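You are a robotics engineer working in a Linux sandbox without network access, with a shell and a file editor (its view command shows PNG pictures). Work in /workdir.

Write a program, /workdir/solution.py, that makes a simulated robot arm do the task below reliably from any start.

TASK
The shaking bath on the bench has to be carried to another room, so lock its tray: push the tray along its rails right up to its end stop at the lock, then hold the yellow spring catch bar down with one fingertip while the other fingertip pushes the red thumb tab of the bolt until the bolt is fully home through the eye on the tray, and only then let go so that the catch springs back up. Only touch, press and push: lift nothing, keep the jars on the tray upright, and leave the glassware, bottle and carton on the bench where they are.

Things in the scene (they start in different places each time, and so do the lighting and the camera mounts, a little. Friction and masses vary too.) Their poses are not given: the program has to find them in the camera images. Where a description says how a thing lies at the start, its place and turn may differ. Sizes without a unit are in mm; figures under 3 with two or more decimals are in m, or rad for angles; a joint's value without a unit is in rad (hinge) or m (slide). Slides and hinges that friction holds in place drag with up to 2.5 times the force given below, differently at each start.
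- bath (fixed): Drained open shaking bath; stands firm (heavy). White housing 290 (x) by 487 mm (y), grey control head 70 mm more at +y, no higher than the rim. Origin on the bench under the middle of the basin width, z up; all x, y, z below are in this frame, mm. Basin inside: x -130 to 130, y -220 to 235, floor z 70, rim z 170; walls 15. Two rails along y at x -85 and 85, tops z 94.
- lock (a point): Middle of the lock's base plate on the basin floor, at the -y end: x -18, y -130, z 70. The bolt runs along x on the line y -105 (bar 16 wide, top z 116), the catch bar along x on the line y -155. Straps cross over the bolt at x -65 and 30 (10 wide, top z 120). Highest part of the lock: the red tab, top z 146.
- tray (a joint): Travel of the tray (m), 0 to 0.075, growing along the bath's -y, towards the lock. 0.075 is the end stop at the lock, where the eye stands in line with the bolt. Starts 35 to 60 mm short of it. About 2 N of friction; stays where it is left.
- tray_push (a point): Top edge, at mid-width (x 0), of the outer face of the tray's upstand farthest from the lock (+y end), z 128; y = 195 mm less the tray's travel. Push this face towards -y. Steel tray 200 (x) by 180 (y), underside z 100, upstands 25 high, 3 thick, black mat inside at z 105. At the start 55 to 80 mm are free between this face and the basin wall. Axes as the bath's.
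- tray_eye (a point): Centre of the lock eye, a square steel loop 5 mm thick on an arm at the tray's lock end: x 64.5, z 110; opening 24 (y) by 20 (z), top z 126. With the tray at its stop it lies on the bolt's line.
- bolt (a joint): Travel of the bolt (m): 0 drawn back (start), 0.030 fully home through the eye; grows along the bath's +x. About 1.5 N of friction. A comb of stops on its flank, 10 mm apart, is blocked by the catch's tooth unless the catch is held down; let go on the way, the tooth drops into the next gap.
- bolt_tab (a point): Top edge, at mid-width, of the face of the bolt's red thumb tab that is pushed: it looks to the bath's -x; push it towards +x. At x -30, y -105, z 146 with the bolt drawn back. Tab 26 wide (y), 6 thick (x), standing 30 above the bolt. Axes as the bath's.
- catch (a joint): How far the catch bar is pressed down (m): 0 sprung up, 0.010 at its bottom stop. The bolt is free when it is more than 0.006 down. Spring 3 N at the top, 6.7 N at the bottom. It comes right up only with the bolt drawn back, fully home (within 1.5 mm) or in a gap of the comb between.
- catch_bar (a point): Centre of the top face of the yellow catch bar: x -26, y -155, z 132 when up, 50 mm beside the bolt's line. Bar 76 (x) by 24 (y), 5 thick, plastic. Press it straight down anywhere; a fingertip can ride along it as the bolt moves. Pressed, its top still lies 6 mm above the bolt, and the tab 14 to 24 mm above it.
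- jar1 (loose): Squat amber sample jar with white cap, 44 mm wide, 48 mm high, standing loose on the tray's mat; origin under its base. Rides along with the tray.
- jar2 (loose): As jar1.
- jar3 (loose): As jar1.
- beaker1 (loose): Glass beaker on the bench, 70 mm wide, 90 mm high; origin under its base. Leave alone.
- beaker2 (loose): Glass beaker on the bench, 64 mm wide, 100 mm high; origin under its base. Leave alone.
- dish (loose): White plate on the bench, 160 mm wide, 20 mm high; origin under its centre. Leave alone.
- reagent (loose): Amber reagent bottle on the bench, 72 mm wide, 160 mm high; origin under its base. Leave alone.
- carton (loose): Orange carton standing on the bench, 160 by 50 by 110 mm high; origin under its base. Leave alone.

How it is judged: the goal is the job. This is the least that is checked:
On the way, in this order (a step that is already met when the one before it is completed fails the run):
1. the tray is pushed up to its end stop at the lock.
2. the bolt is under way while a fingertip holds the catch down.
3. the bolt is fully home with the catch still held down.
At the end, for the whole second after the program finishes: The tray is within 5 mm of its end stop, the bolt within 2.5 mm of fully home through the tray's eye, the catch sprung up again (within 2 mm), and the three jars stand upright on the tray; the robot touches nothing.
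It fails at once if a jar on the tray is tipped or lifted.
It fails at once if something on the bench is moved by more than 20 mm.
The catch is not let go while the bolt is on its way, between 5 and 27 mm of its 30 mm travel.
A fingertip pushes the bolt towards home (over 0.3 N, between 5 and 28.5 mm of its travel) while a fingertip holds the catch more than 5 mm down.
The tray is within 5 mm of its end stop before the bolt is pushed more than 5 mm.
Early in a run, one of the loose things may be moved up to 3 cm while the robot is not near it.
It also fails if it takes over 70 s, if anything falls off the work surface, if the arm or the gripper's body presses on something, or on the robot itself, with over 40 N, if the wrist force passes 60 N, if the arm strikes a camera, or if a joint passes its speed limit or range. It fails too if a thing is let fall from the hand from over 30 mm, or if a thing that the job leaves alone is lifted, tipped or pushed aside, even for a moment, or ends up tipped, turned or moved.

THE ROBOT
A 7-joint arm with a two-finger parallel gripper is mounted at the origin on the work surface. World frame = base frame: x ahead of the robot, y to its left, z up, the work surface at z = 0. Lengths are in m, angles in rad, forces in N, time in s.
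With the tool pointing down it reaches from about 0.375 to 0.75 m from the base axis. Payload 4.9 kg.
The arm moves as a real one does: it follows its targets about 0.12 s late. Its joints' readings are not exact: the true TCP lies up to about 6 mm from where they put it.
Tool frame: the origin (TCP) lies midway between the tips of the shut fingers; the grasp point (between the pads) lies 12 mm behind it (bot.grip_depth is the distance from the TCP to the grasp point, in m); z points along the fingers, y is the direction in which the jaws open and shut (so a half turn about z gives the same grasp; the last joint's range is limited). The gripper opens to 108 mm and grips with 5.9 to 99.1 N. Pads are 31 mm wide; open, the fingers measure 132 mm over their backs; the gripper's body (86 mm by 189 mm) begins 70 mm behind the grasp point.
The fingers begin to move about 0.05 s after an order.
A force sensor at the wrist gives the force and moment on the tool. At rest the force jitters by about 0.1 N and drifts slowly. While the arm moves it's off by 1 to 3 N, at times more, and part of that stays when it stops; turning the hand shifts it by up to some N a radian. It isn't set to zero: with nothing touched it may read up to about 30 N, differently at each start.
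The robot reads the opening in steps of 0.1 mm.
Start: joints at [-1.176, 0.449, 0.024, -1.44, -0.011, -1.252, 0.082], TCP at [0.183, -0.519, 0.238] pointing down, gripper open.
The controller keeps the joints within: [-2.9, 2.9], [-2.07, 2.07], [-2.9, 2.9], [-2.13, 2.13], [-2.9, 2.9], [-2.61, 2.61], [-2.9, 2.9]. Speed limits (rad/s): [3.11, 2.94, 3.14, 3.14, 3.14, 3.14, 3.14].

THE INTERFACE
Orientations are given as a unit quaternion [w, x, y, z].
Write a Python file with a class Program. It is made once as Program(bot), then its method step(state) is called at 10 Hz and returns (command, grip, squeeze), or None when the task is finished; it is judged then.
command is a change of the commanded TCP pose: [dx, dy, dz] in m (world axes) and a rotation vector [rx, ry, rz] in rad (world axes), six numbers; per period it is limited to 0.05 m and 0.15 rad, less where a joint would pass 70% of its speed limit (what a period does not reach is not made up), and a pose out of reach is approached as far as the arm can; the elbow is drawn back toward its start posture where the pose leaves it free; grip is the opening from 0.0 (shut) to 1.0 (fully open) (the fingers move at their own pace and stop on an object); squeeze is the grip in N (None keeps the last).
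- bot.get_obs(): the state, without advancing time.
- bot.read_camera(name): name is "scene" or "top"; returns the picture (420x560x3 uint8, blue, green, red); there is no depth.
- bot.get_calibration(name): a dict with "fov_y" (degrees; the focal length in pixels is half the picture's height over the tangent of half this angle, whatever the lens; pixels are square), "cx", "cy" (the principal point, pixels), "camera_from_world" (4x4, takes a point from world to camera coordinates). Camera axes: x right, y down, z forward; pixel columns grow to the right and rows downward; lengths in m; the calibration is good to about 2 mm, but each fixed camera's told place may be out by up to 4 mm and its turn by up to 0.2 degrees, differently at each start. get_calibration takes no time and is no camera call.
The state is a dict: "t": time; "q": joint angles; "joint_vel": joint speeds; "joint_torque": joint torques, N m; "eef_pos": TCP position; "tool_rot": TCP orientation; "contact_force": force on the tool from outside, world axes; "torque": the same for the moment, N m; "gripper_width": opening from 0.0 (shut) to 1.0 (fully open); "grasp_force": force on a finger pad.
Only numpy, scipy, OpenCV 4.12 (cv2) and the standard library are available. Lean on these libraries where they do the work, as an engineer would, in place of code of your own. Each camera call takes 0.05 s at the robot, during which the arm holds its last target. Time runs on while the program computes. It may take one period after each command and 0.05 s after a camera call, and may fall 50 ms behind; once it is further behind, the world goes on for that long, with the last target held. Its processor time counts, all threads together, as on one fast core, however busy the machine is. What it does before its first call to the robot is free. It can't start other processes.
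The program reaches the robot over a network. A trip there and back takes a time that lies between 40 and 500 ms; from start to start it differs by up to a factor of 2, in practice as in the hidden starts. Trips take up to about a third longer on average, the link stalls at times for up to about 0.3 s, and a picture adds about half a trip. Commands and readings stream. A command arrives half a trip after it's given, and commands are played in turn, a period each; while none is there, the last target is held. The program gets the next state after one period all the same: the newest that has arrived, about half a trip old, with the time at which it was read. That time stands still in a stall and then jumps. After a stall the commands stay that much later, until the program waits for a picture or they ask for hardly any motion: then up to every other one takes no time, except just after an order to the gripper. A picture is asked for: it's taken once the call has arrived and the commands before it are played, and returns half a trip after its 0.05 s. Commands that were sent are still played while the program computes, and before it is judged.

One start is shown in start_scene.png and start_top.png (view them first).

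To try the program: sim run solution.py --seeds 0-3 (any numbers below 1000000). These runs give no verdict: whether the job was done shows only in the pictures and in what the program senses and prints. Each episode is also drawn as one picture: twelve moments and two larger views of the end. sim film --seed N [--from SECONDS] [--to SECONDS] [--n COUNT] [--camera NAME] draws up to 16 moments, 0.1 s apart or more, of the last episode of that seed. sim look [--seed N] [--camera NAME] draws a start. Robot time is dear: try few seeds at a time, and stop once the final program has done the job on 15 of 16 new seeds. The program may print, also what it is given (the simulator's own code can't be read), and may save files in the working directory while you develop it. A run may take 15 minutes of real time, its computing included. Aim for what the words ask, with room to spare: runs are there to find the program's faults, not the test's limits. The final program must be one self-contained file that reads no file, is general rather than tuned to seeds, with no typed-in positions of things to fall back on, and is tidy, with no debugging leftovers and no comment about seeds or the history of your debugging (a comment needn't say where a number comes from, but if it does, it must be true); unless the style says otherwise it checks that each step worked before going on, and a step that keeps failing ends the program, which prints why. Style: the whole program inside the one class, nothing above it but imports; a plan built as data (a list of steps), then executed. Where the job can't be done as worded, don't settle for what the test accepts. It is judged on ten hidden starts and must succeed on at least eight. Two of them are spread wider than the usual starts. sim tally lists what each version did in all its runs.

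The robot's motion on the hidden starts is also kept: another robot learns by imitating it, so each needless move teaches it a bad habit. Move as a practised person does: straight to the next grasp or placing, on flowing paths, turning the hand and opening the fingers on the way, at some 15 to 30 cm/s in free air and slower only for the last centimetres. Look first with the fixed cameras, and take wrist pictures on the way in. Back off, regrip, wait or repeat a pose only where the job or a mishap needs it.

View /workdir/start_scene.png

View /workdir/start_top.png

```bash
cd /workdir; ls -la; sim --help; sim run --help; sim look --help; sim film --help; nproc; python3 -c "import cv2,scipy,numpy;print(cv2.__version__,scipy.__version__,numpy.__version__)"
```

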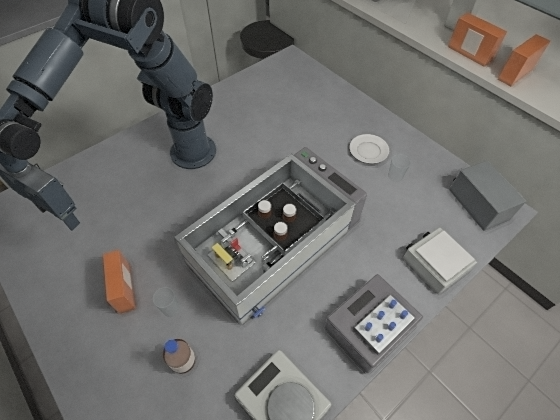

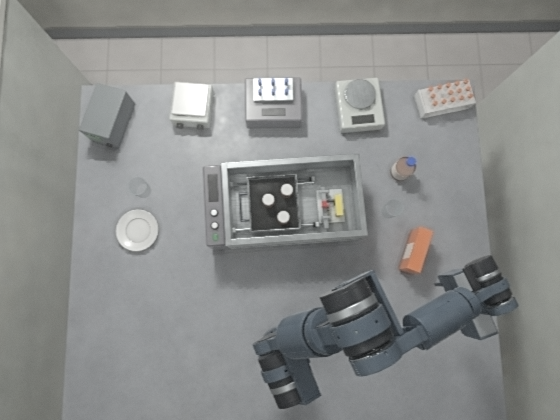

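```text
total 592
drwxr-xr-x  3 agent agent   4096 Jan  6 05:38 .
drwxr-xr-x 23 root  root    4096 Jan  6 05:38 ..
drwxr-xr-x  2 agent agent   4096 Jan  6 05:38 pics
-rw-r--r--  1 agent agent 319645 Jan  1  1970 start_scene.png
-rw-r--r--  1 agent agent 270224 Jan  1  1970 start_top.png
usage: sim [-h] {run,look,film,tally} ...

positional arguments:
  {run,look,film,tally}

options:
  -h, --help            show this help message and exit
usage: sim run [-h] [--seeds SEEDS] [--film] program

positional arguments:
  program

options:
  -h, --help     show this help message and exit
  --seeds SEEDS
  --film
usage: sim look [-h] [--seed SEED] [--camera CAMERA]

options:
  -h, --help       show this help message and exit
  --seed SEED
  --camera CAMERA
usage: sim film [-h] [--seed SEED] [--from START] [--to STOP] [--n N]
                [--camera CAMERA]

options:
  -h, --help       show this help message and exit
  --seed SEED
  --from START
  --to STOP
  --n N
  --camera CAMERA
4
4.12.0 1.16.1 2.3.5
```

```bash
cd /workdir; mkdir -p d; cat > grab.py <<'E'
import numpy as np, cv2, pickle, time, os
class Program:
    def __init__(s,bot):
        s.bot=bot
    def step(s,st):
        b=s.bot
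        d={'st':st}
        for n in ('top','scene'):
            d[n]=b.read_camera(n); d[n+'_cal']=b.get_calibration(n)
            print(b.get_obs()['t'])
        k=len(os.listdir('/workdir/d'))
        pickle.dump(d,open('/workdir/d/g_%d.pkl'%time.time_ns(),'wb'))
        print(st,d['top_cal'],d['scene_cal'],b.grip_depth,[a for a in dir(b) if a[0]!='_'])
        return None
E
sim run grab.py --seeds 0-1; ls d pics
python3 -c "
import cv2
a=cv2.imread('start_top.png')[140:270,190:380];b=cv2.imread('start_scene.png')[140:330,170:370]
cv2.imwrite('a.png',cv2.resize(a,None,fx=6,fy=6,interpolation=cv2.INTER_CUBIC));cv2.imwrite('b.png',cv2.resize(b,None,fx=6,fy=6,interpolation=cv2.INTER_CUBIC))"
```

View /workdir/a.png

View /workdir/b.png

```text
seed 0: ran (1.95 s)
  peaks (forces smoothed over 0.04 s; joint_speed as a share of its limit): {'wrist_N': 0.02, 'joint_speed': 0.0}
  printed:
    0.25
    0.55
    {'t': 0.0, 'q': array([-1.17581891,  0.44991832,  0.0243834 , -1.44023668, -0.01105345,
           -1.25238211,  0.0816357 ]), 'joint_vel': array([-0.00092212, -0.00037209, -0.00071341,  0.00034309,  0.00038952,
            0.001358  ,  0.00035532]), 'joint_torque': array([-6.18048275e-02, -3.98708891e+01, -1.99163463e+00,  1.65606186e+01,
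           -8.49857692e-01,  3.38787173e-02,  5.97473068e-02]), 'eef_pos': array([ 0.18280845, -0.51863284,  0.23809896]), 'tool_rot': array([-2.52725032e-04,  8.16187954e-01, -5.77786342e-01, -3.20725736e-04]), 'contact_force': array([  3.24660445,   6.1561506 , -10.30620476]), 'torque': array([ 0.20282756, -0.01096125,  0.05484629]), 'grasp_force': 0.0, 'gripper_width': 1.0004557291666667} {'fov_y': 51.09988056698514, 'cx': 275.07644888667977, 'cy': 212.5569344951939, 'camera_from_world': array([[-5.87008890e-03, -9.99982440e-01,  8.12872855e-04,
             2.67455658e-02],
           [-9.82016828e-01,  5.61122737e-03, -1.88710001e-01,
             5.19714140e-01],
           [ 1.88702126e-01, -1.90599931e-03, -9.82032522e-01,
             1.57657029e+00],
           [ 0.00000000e+00,  0.00000000e+00,  0.00000000e+00,
             1.00000000e+00]])} {'fov_y': 56.33470060069728, 'cx': 277.6705827382329, 'cy': 207.43380979132874, 'camera_from_world': array([[ 6.60727522e-01,  7.50624364e-01,  1.48551243e-03,
            -3.57450404e-01],
           [ 6.27103771e-01, -5.50910298e-01, -5.50671140e-01,
            -2.33506767e-01],
           [-4.12528790e-01,  3.64775148e-01, -8.34720965e-01,
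             1.60984592e+00],
           [ 0.00000000e+00,  0.00000000e+00,  0.00000000e+00,
             1.00000000e+00]])} 0.0115 ['PlanningError', 'get_calibration', 'get_obs', 'grip_depth', 'read_camera']
seed 1: ran (1.77 s)
  peaks (forces smoothed over 0.04 s; joint_speed as a share of its limit): {'wrist_N': 0.02, 'joint_speed': 0.0}
  printed:
    0.175
    0.4083
    {'t': 0.0, 'q': array([-1.17579598,  0.44993934,  0.02435141, -1.44025951, -0.01104697,
           -1.25232144,  0.08159037]), 'joint_vel': array([-7.90455146e-04, -3.77121333e-05,  1.00437949e-03,  1.12200151e-03,
            5.02539496e-04,  6.74565285e-04,  6.13270679e-04]), 'joint_torque': array([ -0.05309951, -39.80611326,  -1.96049453,  16.63772699,
            -0.79215622,   0.05875717,   0.05873309]), 'eef_pos': array([ 0.1828098 , -0.51863974,  0.23808077]), 'tool_rot': array([-2.45465915e-04,  8.16198839e-01, -5.77770972e-01, -3.15450183e-04]), 'contact_force': array([ 0.89359452, -5.92860277, -2.65920679]), 'torque': array([ 0.01924087, -0.01289969,  0.01322268]), 'grasp_force': 0.0, 'gripper_width': 1.0004557291666667} {'fov_y': 51.09988056698514, 'cx': 275.07644888667977, 'cy': 212.5569344951939, 'camera_from_world': array([[-1.98809910e-02, -9.99791932e-01, -4.56495965e-03,
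             4.81986656e-02],
           [-9.80757950e-01,  2.03890152e-02, -1.94160066e-01,
             5.17475685e-01],
           [ 1.94212743e-01,  6.17025925e-04, -9.80959240e-01,
             1.59869137e+00],
           [ 0.00000000e+00,  0.00000000e+00,  0.00000000e+00,
             1.00000000e+00]])} {'fov_y': 56.33470060069728, 'cx': 277.6705827382329, 'cy': 207.43380979132874, 'camera_from_world': array([[ 0.67839197,  0.73467685,  0.00585338, -0.37332095],
           [ 0.60398577, -0.55314181, -0.57379032, -0.21645357],
           [-0.41831272,  0.3927901 , -0.81898132,  1.58889134],
           [ 0.        ,  0.        ,  0.        ,  1.        ]])} 0.0115 ['PlanningError', 'get_calibration', 'get_obs', 'grip_depth', 'read_camera']
2 run
d:
g_1799213951897272486.pkl
g_1799213952146940635.pkl

pics:
```

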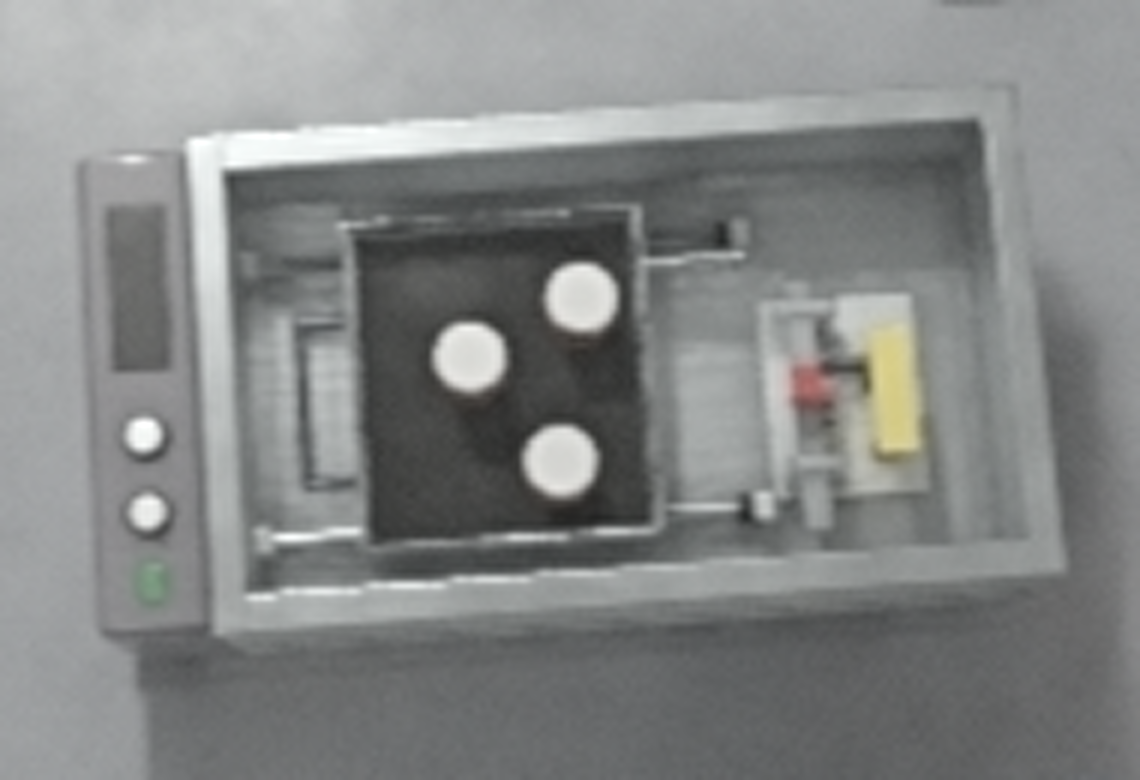

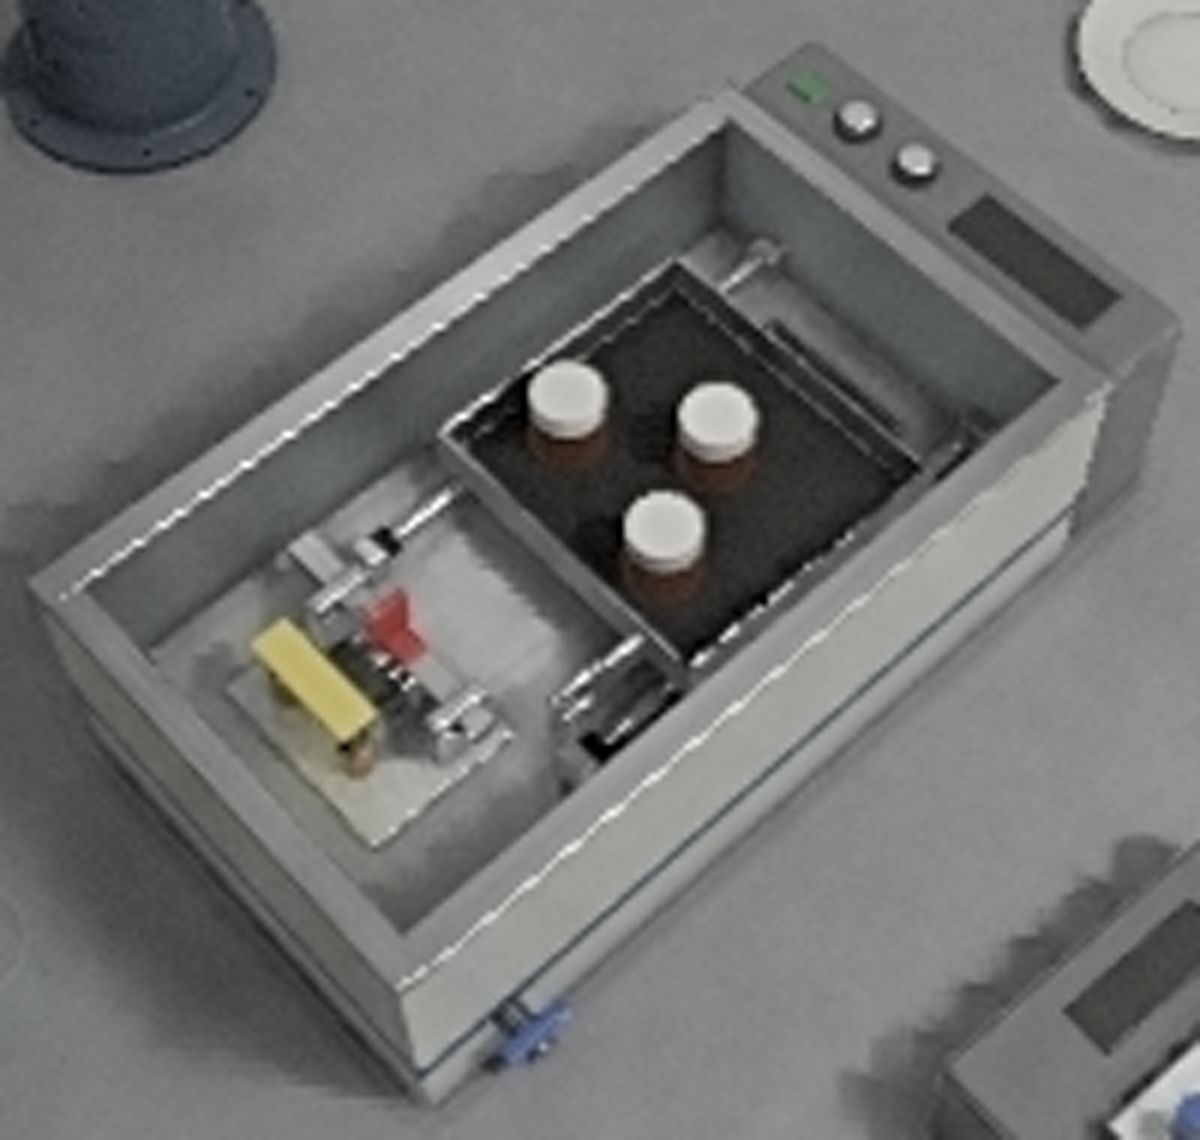

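```bash
cd /workdir; sed -i '/print/d' grab.py; for i in 2 3 4 5 6 7 8 9 10 11; do sim run grab.py --seeds $i >/dev/null; done; i=0; for f in $(ls d/g_*); do mv $f d/s$i.pkl; i=$((i+1)); done; ls d pics; sim look --seed 3; python3 -c "
import cv2,pickle,numpy as np
D=[pickle.load(open('d/s%d.pkl'%i,'rb')) for i in range(12)]
for n in ('top','scene'):
  cv2.imwrite(n+'_all.png',np.vstack([np.hstack([d[n] for d in D[r*3:r*3+3]]) for r in range(4)]))
"
```

View /workdir/top_all.png

View /workdir/scene_all.png

```text
d:
s0.pkl
s1.pkl
s10.pkl
s11.pkl
s2.pkl
s3.pkl
s4.pkl
s5.pkl
s6.pkl
s7.pkl
s8.pkl
s9.pkl

pics:
picture: /workdir/pics/look_1.png
```

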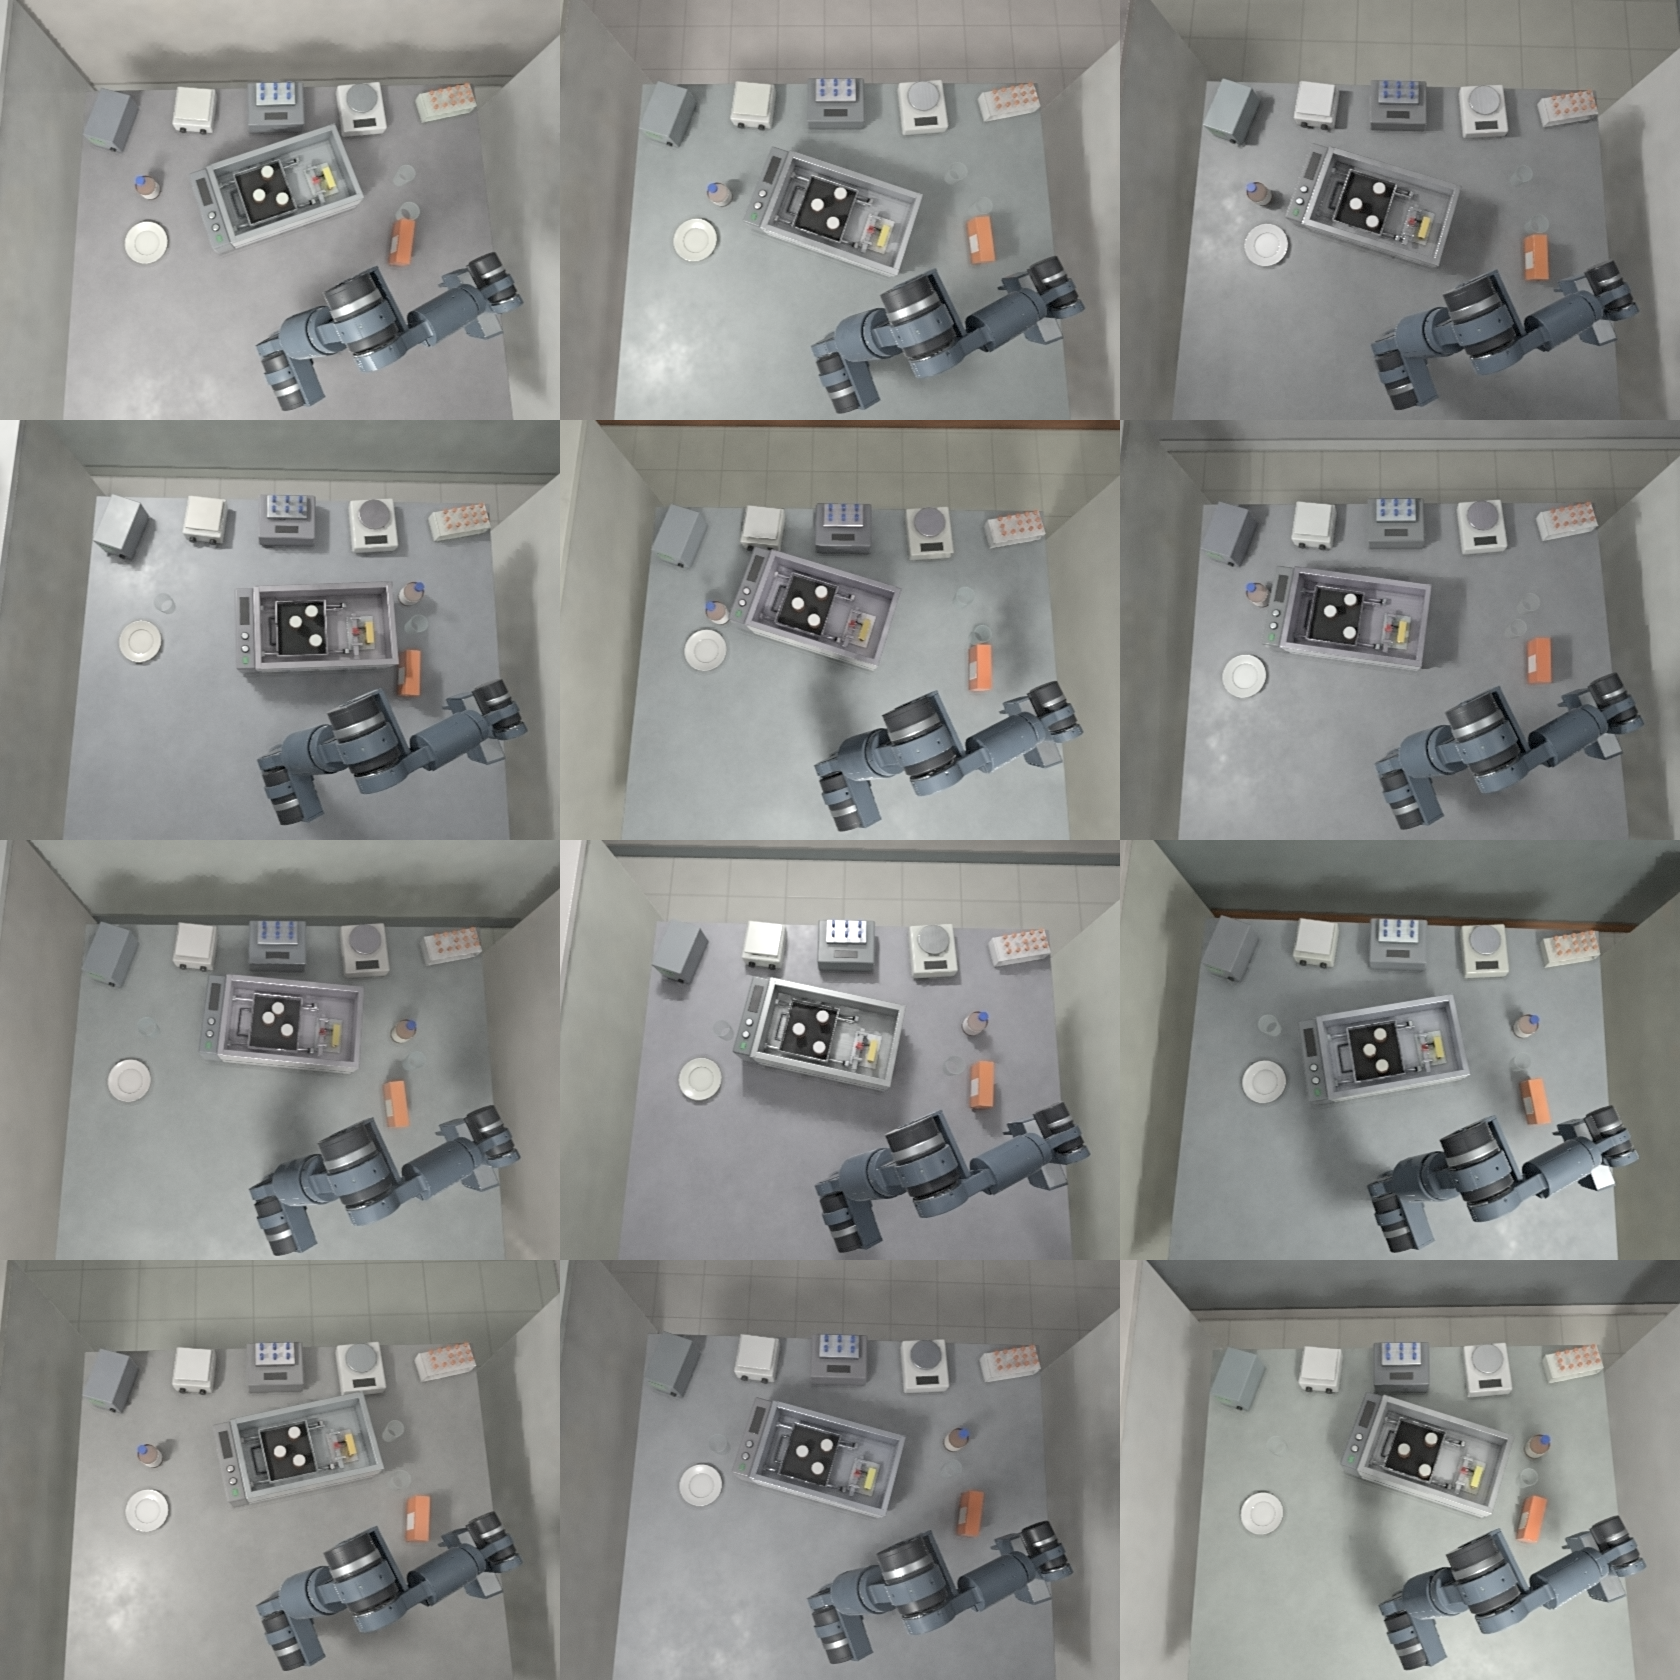

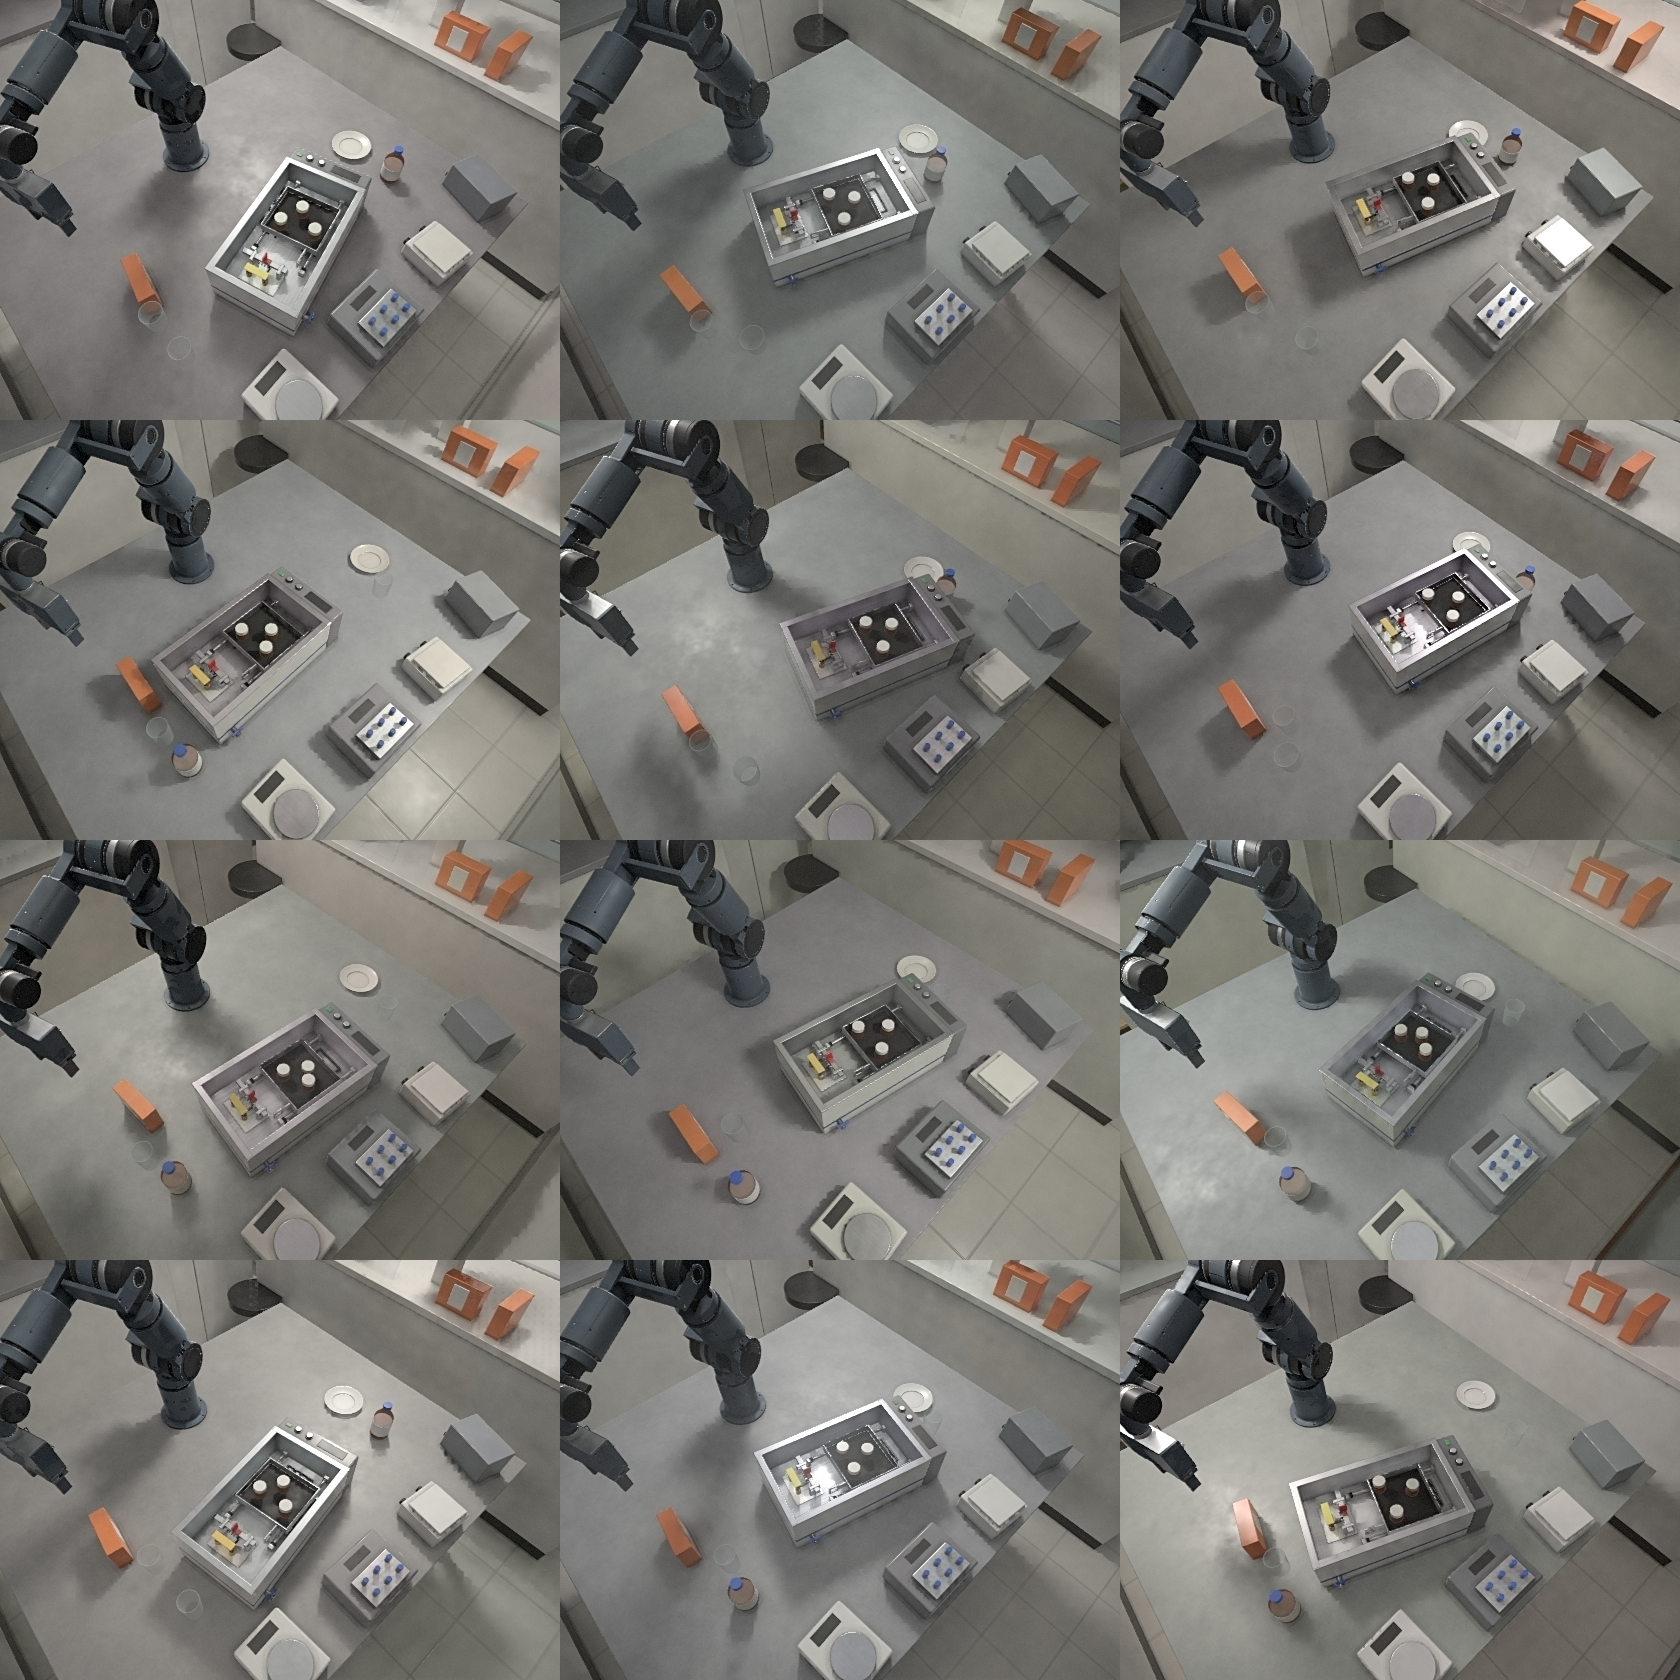

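```bash
cd /workdir; cat > per.py <<'E'
import numpy as np, cv2, pickle, time
from scipy import ndimage, optimize
D=[pickle.load(open('d/s%d.pkl'%i,'rb')) for i in range(12)]
for i,d in enumerate(D):
  for n in ('top','scene'):
    im=d[n]; hsv=cv2.cvtColor(im,cv2.COLOR_BGR2HSV)
    b,g,r=[im[...,k].astype(float) for k in range(3)]
    Y=(np.minimum(r,g)-b)/(np.maximum(r,g)+20)
    m=((Y>0.2)&(hsv[...,0]>19)&(hsv[...,0]<38)).astype(np.uint8)
    k,l,s,c=cv2.connectedComponentsWithStats(m)
    o=np.argsort(-s[1:,4])[:3]+1
    print(i,n,[(int(s[j,4]),c[j].round().tolist(),np.median(hsv[l==j],0).tolist(),round(float(np.median(Y[l==j])),2)) for j in o])
rows=[]
for d in D:
    im=d['scene'][120:280,0:110]; rows.append(cv2.resize(im,None,fx=5,fy=5,interpolation=cv2.INTER_CUBIC))
cv2.imwrite('a.png',np.hstack(rows[3:6]))
E
python3 per.py
```

View /workdir/a.png

```text
0 top [(185, [328.0, 178.0], [28.0, 81.0, 227.0], 0.27)]
0 scene [(220, [256.0, 272.0], [26.0, 87.0, 217.0], 0.27), (2, [264.0, 284.0], [21.0, 95.0, 79.0], 0.21), (1, [273.0, 216.0], [30.0, 255.0, 6.0], 0.23)]
1 top [(153, [322.0, 236.0], [26.0, 84.0, 218.0], 0.26)]
1 scene [(159, [219.0, 218.0], [26.0, 85.0, 183.0], 0.26)]
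2 top [(163, [303.0, 228.0], [24.0, 90.0, 199.0], 0.25)]
2 scene [(189, [243.0, 209.0], [23.0, 100.0, 200.0], 0.26)]
3 top [(146, [368.0, 213.0], [22.0, 94.5, 207.0], 0.24)]
3 scene [(213, [200.0, 255.0], [21.0, 105.0, 196.0], 0.27), (1, [264.0, 219.0], [21.0, 182.0, 14.0], 0.21), (1, [206.0, 268.0], [20.0, 96.0, 93.0], 0.2)]
4 top [(105, [304.0, 210.0], [23.0, 93.0, 173.0], 0.24)]
4 scene [(107, [257.0, 231.0], [22.0, 101.0, 147.0], 0.25), (1, [265.0, 239.0], [20.0, 134.0, 38.0], 0.22), (1, [260.0, 241.0], [20.0, 181.0, 45.0], 0.32)]
5 top [(159, [281.0, 211.0], [24.0, 87.0, 203.0], 0.25)]
5 scene [(125, [268.0, 208.0], [22.0, 96.0, 206.0], 0.24), (1, [262.0, 198.0], [20.0, 92.0, 103.0], 0.2)]
6 top [(102, [335.0, 194.0], [24.0, 86.0, 163.0], 0.24)]
6 scene [(156, [238.0, 265.0], [23.0, 95.5, 162.0], 0.25), (1, [536.0, 296.0], [30.0, 149.0, 12.0], 0.22)]
7 top [(115, [312.0, 211.0], [25.0, 84.0, 220.0], 0.25)]
7 scene [(205, [256.0, 223.0], [24.0, 95.0, 191.0], 0.26)]
8 top [(157, [318.0, 207.0], [27.0, 85.0, 191.0], 0.27)]
8 scene [(220, [247.0, 241.0], [26.0, 88.0, 177.0], 0.26), (5, [253.0, 254.0], [23.0, 84.0, 106.0], 0.21), (4, [6.0, 188.0], [23.0, 106.0, 39.5], 0.21)]
9 top [(154, [349.0, 185.0], [22.0, 99.0, 209.0], 0.25)]
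9 scene [(212, [224.0, 281.0], [21.0, 106.0, 213.0], 0.26), (1, [235.0, 283.0], [20.0, 111.0, 83.0], 0.23)]
10 top [(147, [309.0, 218.0], [28.0, 79.0, 199.0], 0.26)]
10 scene [(85, [233.0, 217.0], [28.0, 71.0, 214.0], 0.24), (4, [238.0, 226.0], [26.0, 82.5, 92.0], 0.23)]
11 top [(184, [355.0, 217.0], [28.0, 81.0, 219.0], 0.27)]
11 scene [(194, [207.0, 254.0], [26.0, 88.5, 204.0], 0.27)]
```

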